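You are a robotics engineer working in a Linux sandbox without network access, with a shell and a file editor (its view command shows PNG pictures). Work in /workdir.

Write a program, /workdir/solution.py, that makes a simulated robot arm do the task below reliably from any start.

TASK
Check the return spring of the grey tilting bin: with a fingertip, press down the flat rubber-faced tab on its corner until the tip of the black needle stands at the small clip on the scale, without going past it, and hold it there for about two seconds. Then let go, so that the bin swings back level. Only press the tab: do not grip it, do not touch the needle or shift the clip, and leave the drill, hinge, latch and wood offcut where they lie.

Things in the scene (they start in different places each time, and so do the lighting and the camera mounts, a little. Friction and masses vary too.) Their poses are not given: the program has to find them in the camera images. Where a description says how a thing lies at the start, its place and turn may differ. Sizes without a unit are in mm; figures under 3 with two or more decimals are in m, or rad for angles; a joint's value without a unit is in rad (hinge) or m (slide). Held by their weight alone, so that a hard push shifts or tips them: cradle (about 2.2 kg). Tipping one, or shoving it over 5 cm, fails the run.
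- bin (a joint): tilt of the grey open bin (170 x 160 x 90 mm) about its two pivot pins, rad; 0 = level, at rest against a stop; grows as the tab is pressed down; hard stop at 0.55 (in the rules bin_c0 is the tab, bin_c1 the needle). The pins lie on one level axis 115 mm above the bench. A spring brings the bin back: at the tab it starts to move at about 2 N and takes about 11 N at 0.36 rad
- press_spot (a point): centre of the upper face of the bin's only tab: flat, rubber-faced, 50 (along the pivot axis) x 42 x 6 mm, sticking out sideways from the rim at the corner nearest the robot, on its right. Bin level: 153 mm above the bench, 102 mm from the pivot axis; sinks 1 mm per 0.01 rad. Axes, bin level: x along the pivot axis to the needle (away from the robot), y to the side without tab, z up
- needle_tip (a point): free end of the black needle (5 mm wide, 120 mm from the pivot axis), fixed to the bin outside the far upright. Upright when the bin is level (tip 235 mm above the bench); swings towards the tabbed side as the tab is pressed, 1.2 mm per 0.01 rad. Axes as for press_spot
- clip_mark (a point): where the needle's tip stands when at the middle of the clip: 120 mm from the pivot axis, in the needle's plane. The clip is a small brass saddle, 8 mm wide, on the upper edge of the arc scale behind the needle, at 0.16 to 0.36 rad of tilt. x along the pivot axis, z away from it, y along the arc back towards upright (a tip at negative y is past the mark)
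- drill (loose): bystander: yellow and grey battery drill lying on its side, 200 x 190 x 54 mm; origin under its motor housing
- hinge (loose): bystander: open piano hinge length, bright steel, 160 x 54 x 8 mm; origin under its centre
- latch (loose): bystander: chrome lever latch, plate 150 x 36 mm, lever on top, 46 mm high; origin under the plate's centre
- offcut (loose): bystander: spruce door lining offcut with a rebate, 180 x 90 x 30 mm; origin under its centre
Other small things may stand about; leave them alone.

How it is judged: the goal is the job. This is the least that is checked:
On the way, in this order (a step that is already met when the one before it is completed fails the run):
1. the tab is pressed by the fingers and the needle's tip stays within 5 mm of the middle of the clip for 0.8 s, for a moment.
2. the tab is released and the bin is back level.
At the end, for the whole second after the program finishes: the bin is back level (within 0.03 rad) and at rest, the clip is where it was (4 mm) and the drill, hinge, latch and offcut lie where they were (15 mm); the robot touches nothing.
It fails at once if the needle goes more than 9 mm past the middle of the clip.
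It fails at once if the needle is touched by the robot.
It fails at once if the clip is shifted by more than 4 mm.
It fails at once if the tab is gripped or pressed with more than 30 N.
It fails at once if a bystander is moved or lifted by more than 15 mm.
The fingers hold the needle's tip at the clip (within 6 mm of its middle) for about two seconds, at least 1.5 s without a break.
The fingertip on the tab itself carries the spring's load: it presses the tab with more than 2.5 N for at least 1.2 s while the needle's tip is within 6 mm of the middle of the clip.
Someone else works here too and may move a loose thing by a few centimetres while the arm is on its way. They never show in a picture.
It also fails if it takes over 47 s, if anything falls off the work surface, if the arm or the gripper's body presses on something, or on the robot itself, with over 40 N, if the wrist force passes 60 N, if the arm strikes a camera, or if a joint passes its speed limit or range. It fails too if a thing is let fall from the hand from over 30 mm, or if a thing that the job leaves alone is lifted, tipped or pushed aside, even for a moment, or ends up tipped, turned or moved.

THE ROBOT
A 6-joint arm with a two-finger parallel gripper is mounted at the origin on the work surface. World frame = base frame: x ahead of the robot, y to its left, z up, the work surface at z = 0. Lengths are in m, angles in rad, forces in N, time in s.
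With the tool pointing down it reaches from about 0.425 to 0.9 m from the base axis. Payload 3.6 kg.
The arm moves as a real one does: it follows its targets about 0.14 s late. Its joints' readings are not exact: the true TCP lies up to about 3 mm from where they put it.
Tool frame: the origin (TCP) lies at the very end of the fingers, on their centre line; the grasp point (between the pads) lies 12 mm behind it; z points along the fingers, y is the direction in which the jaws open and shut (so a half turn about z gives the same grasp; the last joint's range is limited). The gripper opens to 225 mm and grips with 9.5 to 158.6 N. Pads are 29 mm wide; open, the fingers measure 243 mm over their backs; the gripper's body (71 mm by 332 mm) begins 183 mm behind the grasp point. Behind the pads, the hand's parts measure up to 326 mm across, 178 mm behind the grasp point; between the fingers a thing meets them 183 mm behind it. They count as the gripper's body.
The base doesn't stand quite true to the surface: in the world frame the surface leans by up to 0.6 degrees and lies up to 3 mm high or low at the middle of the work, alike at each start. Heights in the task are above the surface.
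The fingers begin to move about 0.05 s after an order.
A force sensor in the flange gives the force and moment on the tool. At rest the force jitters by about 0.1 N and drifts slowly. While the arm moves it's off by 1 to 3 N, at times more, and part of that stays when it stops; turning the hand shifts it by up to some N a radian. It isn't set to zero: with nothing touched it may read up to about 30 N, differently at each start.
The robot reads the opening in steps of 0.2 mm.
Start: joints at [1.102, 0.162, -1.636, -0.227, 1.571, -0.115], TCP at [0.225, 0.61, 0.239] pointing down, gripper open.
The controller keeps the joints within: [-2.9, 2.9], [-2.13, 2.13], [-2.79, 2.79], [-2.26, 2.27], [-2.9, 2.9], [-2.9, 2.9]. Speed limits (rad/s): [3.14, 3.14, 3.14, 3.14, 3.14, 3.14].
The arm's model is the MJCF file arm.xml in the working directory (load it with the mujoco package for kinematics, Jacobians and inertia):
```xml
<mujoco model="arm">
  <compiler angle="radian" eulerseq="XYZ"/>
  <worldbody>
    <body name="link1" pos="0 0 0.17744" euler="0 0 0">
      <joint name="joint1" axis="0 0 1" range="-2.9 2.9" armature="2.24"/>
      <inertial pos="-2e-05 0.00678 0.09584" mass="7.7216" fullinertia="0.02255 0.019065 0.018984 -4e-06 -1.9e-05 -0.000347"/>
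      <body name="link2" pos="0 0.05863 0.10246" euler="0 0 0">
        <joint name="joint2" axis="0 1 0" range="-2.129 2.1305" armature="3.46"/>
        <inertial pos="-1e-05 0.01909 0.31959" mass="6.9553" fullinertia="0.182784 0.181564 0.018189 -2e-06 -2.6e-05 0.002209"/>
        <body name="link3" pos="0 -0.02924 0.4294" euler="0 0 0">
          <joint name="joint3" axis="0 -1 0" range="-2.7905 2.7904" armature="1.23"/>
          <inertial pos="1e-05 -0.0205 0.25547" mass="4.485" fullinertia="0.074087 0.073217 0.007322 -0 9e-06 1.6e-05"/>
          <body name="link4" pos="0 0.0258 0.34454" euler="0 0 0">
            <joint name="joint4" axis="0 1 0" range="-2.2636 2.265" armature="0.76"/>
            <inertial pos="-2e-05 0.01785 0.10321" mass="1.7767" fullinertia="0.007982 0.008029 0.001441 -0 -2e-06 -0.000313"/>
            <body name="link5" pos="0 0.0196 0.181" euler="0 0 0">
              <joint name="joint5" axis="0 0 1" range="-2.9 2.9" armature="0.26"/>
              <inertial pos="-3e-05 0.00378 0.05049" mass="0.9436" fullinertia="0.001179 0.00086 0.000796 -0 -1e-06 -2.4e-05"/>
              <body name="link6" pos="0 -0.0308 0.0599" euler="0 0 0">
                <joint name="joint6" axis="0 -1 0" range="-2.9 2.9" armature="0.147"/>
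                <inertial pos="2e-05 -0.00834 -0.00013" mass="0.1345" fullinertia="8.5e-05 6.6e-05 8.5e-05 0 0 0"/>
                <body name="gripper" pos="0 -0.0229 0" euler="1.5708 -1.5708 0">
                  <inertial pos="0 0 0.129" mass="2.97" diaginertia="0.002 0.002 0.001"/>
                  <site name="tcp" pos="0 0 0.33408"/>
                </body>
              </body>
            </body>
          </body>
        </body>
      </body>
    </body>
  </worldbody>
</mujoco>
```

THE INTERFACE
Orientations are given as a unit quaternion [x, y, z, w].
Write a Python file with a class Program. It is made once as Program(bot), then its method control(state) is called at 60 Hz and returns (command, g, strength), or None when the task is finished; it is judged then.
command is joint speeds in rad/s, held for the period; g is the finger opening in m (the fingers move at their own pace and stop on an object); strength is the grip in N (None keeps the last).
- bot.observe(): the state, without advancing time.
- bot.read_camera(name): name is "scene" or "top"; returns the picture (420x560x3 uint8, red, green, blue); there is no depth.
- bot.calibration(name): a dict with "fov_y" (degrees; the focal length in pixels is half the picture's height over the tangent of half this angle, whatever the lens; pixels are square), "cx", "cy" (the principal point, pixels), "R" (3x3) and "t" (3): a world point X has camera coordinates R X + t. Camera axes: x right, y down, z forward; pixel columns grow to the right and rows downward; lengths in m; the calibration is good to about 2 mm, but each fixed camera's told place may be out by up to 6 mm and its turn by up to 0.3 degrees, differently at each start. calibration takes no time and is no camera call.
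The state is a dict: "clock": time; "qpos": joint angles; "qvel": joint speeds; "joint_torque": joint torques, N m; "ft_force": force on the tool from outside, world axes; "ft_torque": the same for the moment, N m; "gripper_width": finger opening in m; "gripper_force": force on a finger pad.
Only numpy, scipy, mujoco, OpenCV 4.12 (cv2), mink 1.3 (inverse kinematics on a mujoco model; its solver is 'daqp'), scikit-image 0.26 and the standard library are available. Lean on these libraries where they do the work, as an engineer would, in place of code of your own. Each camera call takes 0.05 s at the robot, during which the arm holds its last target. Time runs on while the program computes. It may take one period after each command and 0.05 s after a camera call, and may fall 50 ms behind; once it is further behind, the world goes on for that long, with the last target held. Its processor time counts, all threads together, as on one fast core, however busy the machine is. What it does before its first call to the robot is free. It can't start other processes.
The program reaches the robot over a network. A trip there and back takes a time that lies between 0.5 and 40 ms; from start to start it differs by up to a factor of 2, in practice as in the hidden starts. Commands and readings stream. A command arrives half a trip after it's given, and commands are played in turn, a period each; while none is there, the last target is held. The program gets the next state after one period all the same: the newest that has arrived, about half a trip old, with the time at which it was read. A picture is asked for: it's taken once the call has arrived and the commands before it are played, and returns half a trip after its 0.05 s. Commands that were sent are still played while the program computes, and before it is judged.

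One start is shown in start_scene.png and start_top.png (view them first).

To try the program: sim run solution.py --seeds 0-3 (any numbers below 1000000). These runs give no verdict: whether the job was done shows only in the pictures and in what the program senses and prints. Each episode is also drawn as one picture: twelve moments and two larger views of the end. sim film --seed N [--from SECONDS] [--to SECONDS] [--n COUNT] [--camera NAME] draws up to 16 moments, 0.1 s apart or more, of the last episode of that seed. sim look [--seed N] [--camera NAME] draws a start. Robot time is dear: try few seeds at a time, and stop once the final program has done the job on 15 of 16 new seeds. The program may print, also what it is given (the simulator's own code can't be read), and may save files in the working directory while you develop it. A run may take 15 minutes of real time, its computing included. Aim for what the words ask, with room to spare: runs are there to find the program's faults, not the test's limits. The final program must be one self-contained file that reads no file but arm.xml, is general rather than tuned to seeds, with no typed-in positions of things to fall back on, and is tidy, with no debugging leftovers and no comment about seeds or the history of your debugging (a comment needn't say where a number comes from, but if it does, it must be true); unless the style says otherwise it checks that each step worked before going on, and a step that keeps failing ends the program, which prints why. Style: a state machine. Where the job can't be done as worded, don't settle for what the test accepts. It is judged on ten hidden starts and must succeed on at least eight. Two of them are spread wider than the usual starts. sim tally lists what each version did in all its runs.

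View /workdir/start_scene.png

View /workdir/start_top.png

```bash
cd /workdir; ls -la; cat arm.xml | head -5; sim --help; nproc
```

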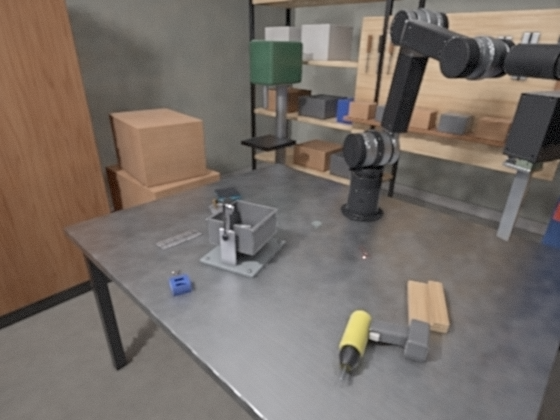

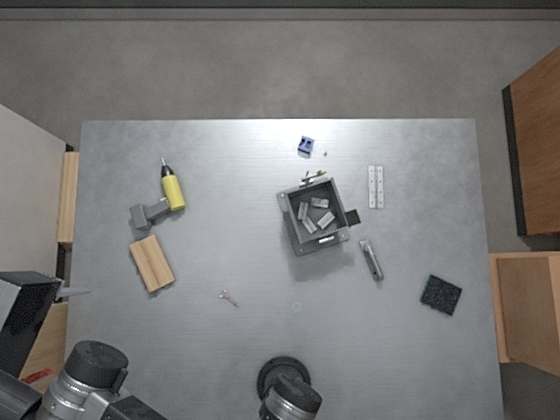

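```text
total 624
drwxr-xr-x  3 agent agent   4096 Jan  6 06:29 .
drwxr-xr-x 23 root  root    4096 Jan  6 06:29 ..
-rw-r--r--  1 agent agent   2094 Jan  1  1970 arm.xml
drwxr-xr-x  2 agent agent   4096 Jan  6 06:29 pics
-rw-r--r--  1 agent agent 308075 Jan  1  1970 start_scene.png
-rw-r--r--  1 agent agent 308496 Jan  1  1970 start_top.png
<mujoco model="arm">
  <compiler angle="radian" eulerseq="XYZ"/>
  <worldbody>
    <body name="link1" pos="0 0 0.17744" euler="0 0 0">
      <joint name="joint1" axis="0 0 1" range="-2.9 2.9" armature="2.24"/>
usage: sim [-h] {run,look,film,tally} ...

positional arguments:
  {run,look,film,tally}

options:
  -h, --help            show this help message and exit
4
```

```bash
cd /workdir; sim run --help; sim look --help; sim film --help; ls pics; python -c "
import cv2
a=cv2.imread('start_scene.png');b=cv2.imread('start_top.png');print(a.shape)
a=cv2.resize(a[185:285,190:290],None,fx=8,fy=8,interpolation=cv2.INTER_CUBIC);b=cv2.resize(b[160:260,270:370],None,fx=8,fy=8,interpolation=cv2.INTER_CUBIC)
cv2.imwrite('z.png',cv2.hconcat([a,b]))"
```

View /workdir/z.png

```text
usage: sim run [-h] [--seeds SEEDS] [--film] program

positional arguments:
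  program

options:
  -h, --help     show this help message and exit
  --seeds SEEDS
  --film
usage: sim look [-h] [--seed SEED] [--camera CAMERA]

options:
  -h, --help       show this help message and exit
  --seed SEED
  --camera CAMERA
usage: sim film [-h] [--seed SEED] [--from START] [--to STOP] [--n N]
                [--camera CAMERA]

options:
  -h, --help       show this help message and exit
  --seed SEED
  --from START
  --to STOP
  --n N
  --camera CAMERA
(420, 560, 3)
```

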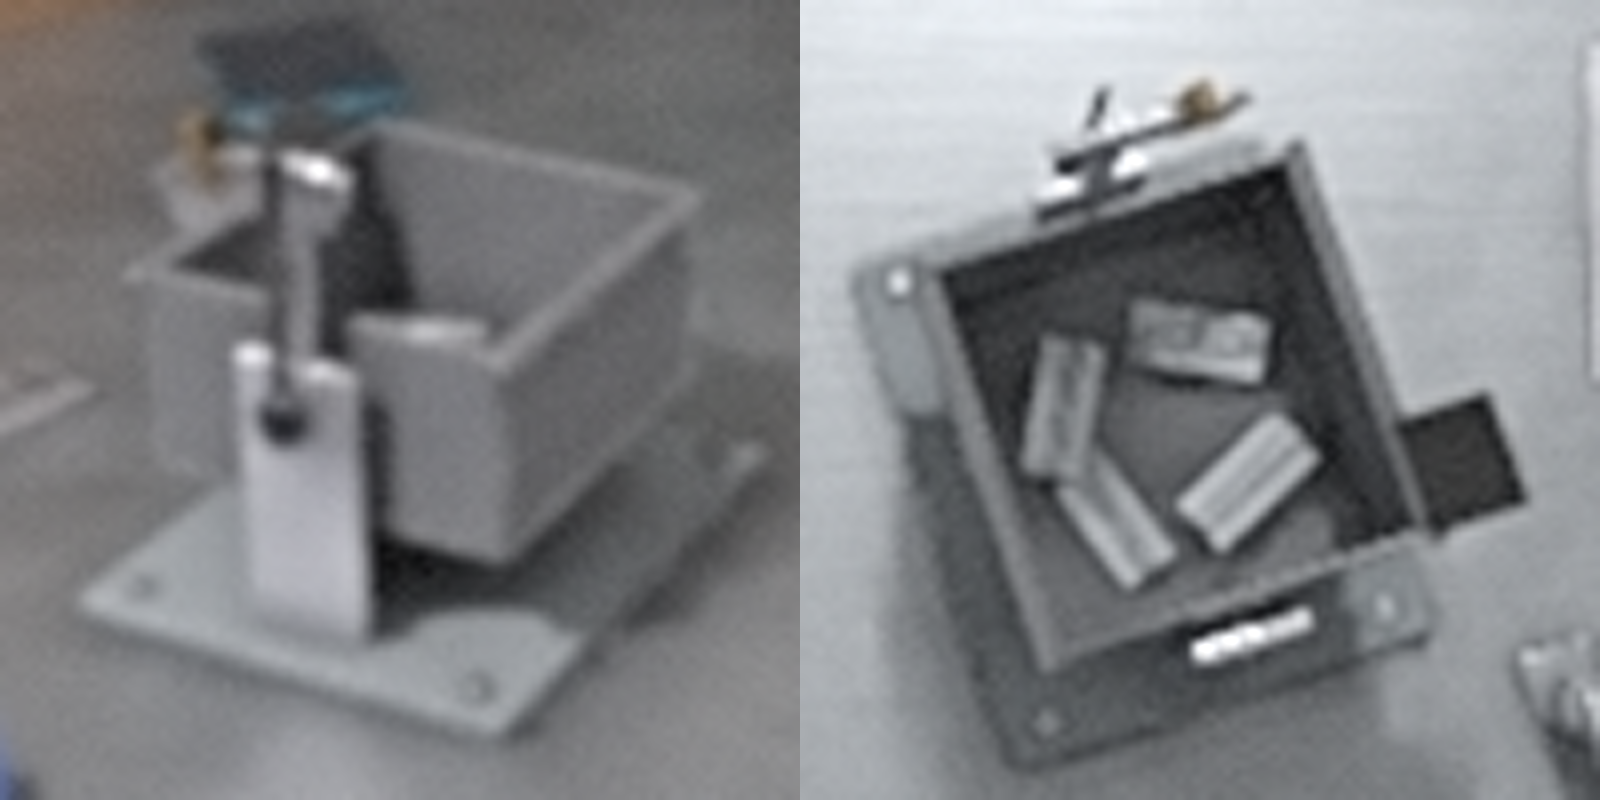

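```bash
cd /workdir; mkdir -p data; cat > cap.py <<'E'
import numpy as np, pickle, time, os
class Program:
    def __init__(s,bot):
        s.bot=bot
    def control(s,st):
        b=s.bot
        d={'cal':{n:b.calibration(n) for n in('scene','top')},'st':st}
        for n in('scene','top'):
            d[n]=[b.read_camera(n) for _ in range(4)]
        k=len(os.listdir('data'))
        pickle.dump(d,open('data/c%d.pkl'%time.time_ns(),'wb'))
        print(d['cal'],st,b.observe()['clock'])
        return None
E
time sim run cap.py --seeds 0-3; ls -la data pics; sim look --seed 5; sim tally
```

```text
seed 0: ran (1.83 s)
  peaks (forces smoothed over 0.04 s; joint_speed as a share of its limit): {'wrist_N': 0.27, 'joint_speed': 0.0}
  printed:
    {'scene': {'fov_y': 61.90294681472174, 'cx': 279.0945177757905, 'cy': 215.38751542846856, 'R': array([[-0.70181934,  0.7122061 ,  0.01456317],
           [ 0.32922567,  0.34241802, -0.87997748],
           [-0.63171202, -0.61279064, -0.47479211]]), 't': array([ 0.36492066, -0.06278975,  1.52632976])}, 'top': {'fov_y': 60.64306439691822, 'cx': 280.97067345799843, 'cy': 212.0460121109024, 'R': array([[-0.00732869, -0.99996364, -0.00436042],
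           [-0.99090848,  0.00784799, -0.13430855],
           [ 0.13433789,  0.00333647, -0.99092997]]), 't': array([0.01223357, 0.57611096, 1.21528606])}} {'clock': 0.0, 'qpos': array([ 1.10169978,  0.16184439, -1.63629454, -0.22642516,  1.57080091,
           -0.11530512]), 'qvel': array([ 0.00163768, -0.00093218, -0.00300317, -0.00113303, -0.0030085 ,
           -0.00024002]), 'joint_torque': array([-1.69118623e-01, -6.02392114e+01,  4.58794949e+01, -1.10495230e+01,
           -1.57798682e-02,  1.27490727e-02]), 'ft_force': array([  8.20525416,  15.55973708, -26.04911412]), 'ft_torque': array([ 0.38236544, -0.48505463, -0.16832985]), 'gripper_force': 0.0, 'gripper_width': 0.22480000000000003} 0.525
seed 1: ran (1.82 s)
  peaks (forces smoothed over 0.04 s; joint_speed as a share of its limit): {'wrist_N': 0.27, 'joint_speed': 0.0}
  printed:
    {'scene': {'fov_y': 61.90294681472174, 'cx': 279.0945177757905, 'cy': 215.38751542846856, 'R': array([[-0.68442857,  0.72896136,  0.0131478 ],
           [ 0.32699117,  0.32303317, -0.88810267],
           [-0.65163971, -0.60354362, -0.45945706]]), 't': array([ 0.35040034, -0.06936275,  1.50572526])}, 'top': {'fov_y': 60.64306439691822, 'cx': 280.97067345799843, 'cy': 212.0460121109024, 'R': array([[-0.01999942, -0.999751  , -0.00989724],
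           [-0.98948396,  0.02121048, -0.14307901],
           [ 0.1432533 ,  0.00693166, -0.98966178]]), 't': array([0.03479325, 0.57224977, 1.23338426])}} {'clock': 0.0, 'qpos': array([ 1.10170218,  0.1618466 , -1.6362979 , -0.22642756,  1.57080159,
           -0.11529876]), 'qvel': array([-0.00071271,  0.00072468, -0.00250187,  0.00014009,  0.00353189,
            0.00272563]), 'joint_torque': array([-1.62218712e-01, -6.02809351e+01,  4.58952429e+01, -1.10447978e+01,
            1.93805393e-02,  2.96519659e-02]), 'ft_force': array([  2.25887439, -14.98382142,  -6.72117079]), 'ft_torque': array([-0.15750832,  0.0624836 , -0.17832354]), 'gripper_force': 0.0, 'gripper_width': 0.22480000000000003} 0.5167
seed 2: ran (1.83 s)
  peaks (forces smoothed over 0.04 s; joint_speed as a share of its limit): {'wrist_N': 0.27, 'joint_speed': 0.0}
  printed:
    {'scene': {'fov_y': 61.90294681472174, 'cx': 279.0945177757905, 'cy': 215.38751542846856, 'R': array([[-0.69881624,  0.71510474, -0.01676517],
           [ 0.34207501,  0.31351561, -0.88582879],
           [-0.62820423, -0.62476649, -0.46370927]]), 't': array([ 0.3887469 , -0.07586678,  1.53237656])}, 'top': {'fov_y': 60.64306439691822, 'cx': 280.97067345799843, 'cy': 212.0460121109024, 'R': array([[ 0.0145347 , -0.999682  ,  0.02060699],
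           [-0.99022318, -0.01725053, -0.13842133],
           [ 0.13873279, -0.01839361, -0.99015902]]), 't': array([-0.00178791,  0.579379  ,  1.24021606])}} {'clock': 0.0, 'qpos': array([ 1.10170542,  0.16184668, -1.63629635, -0.22642539,  1.57079897,
           -0.11529683]), 'qvel': array([-0.00113656, -0.00139739,  0.00256192,  0.00150786,  0.00188499,
           -0.00273922]), 'joint_torque': array([-1.69004318e-01, -6.03089823e+01,  4.58782515e+01, -1.10501573e+01,
           -1.28927270e-02, -2.28980542e-02]), 'ft_force': array([ -0.61536993,  -5.58621989, -22.39463656]), 'ft_torque': array([ 0.19787255,  0.30383472, -0.0799028 ]), 'gripper_force': 0.0, 'gripper_width': 0.22480000000000003} 0.525
seed 3: ran (1.77 s)
  peaks (forces smoothed over 0.04 s; joint_speed as a share of its limit): {'wrist_N': 0.27, 'joint_speed': 0.0}
  printed:
    {'scene': {'fov_y': 61.90294681472174, 'cx': 279.0945177757905, 'cy': 215.38751542846856, 'R': array([[-0.69608992,  0.71795297, -0.00153677],
           [ 0.33671887,  0.32457316, -0.8838963 ],
           [-0.63409717, -0.61578876, -0.46768042]]), 't': array([ 0.383966  , -0.07183039,  1.52661943])}, 'top': {'fov_y': 60.64306439691822, 'cx': 280.97067345799843, 'cy': 212.0460121109024, 'R': array([[ 0.02327208, -0.99963254, -0.01389953],
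           [-0.9938193 , -0.02162275, -0.1088837 ],
           [ 0.10854314,  0.01634757, -0.99395731]]), 't': array([0.02275414, 0.55498895, 1.25586799])}} {'clock': 0.0, 'qpos': array([ 1.10170309,  0.16184625, -1.63629876, -0.22642566,  1.57080482,
           -0.11530003]), 'qvel': array([-0.0016963 ,  0.00182374,  0.0007725 ,  0.00218444, -0.00084592,
           -0.00194105]), 'joint_torque': array([-1.95635165e-01, -6.03561043e+01,  4.58710832e+01, -1.10144603e+01,
            2.12198099e-03, -4.54118903e-03]), 'ft_force': array([7.38996879, 0.08426314, 0.91275297]), 'ft_torque': array([ 0.00020108, -0.09764789, -0.04510857]), 'gripper_force': 0.0, 'gripper_width': 0.22480000000000003} 0.475
4 run
data:
total 22072
drwxr-xr-x 2 agent agent    4096 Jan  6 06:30 .
drwxr-xr-x 4 agent agent    4096 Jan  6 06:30 ..
-rw-r--r-- 1 agent agent 5646262 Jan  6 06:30 c1799217028193938129.pkl
-rw-r--r-- 1 agent agent 5646262 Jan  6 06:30 c1799217028237126006.pkl
-rw-r--r-- 1 agent agent 5646262 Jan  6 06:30 c1799217028441064934.pkl
-rw-r--r-- 1 agent agent 5646262 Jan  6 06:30 c1799217028461601493.pkl

pics:
total 8
drwxr-xr-x 2 agent agent 4096 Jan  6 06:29 .
drwxr-xr-x 4 agent agent 4096 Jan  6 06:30 ..
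picture: /workdir/pics/look_1.png
version 1, cap.py: 4 runs, on seeds 0-3; peak wrist force 0 N, highest fall 0 mm, largest shift of a thing to be left alone 0 mm
The program as it stands hasn't run.

real	0m5.203s
user	0m0.031s
sys	0m0.000s
```

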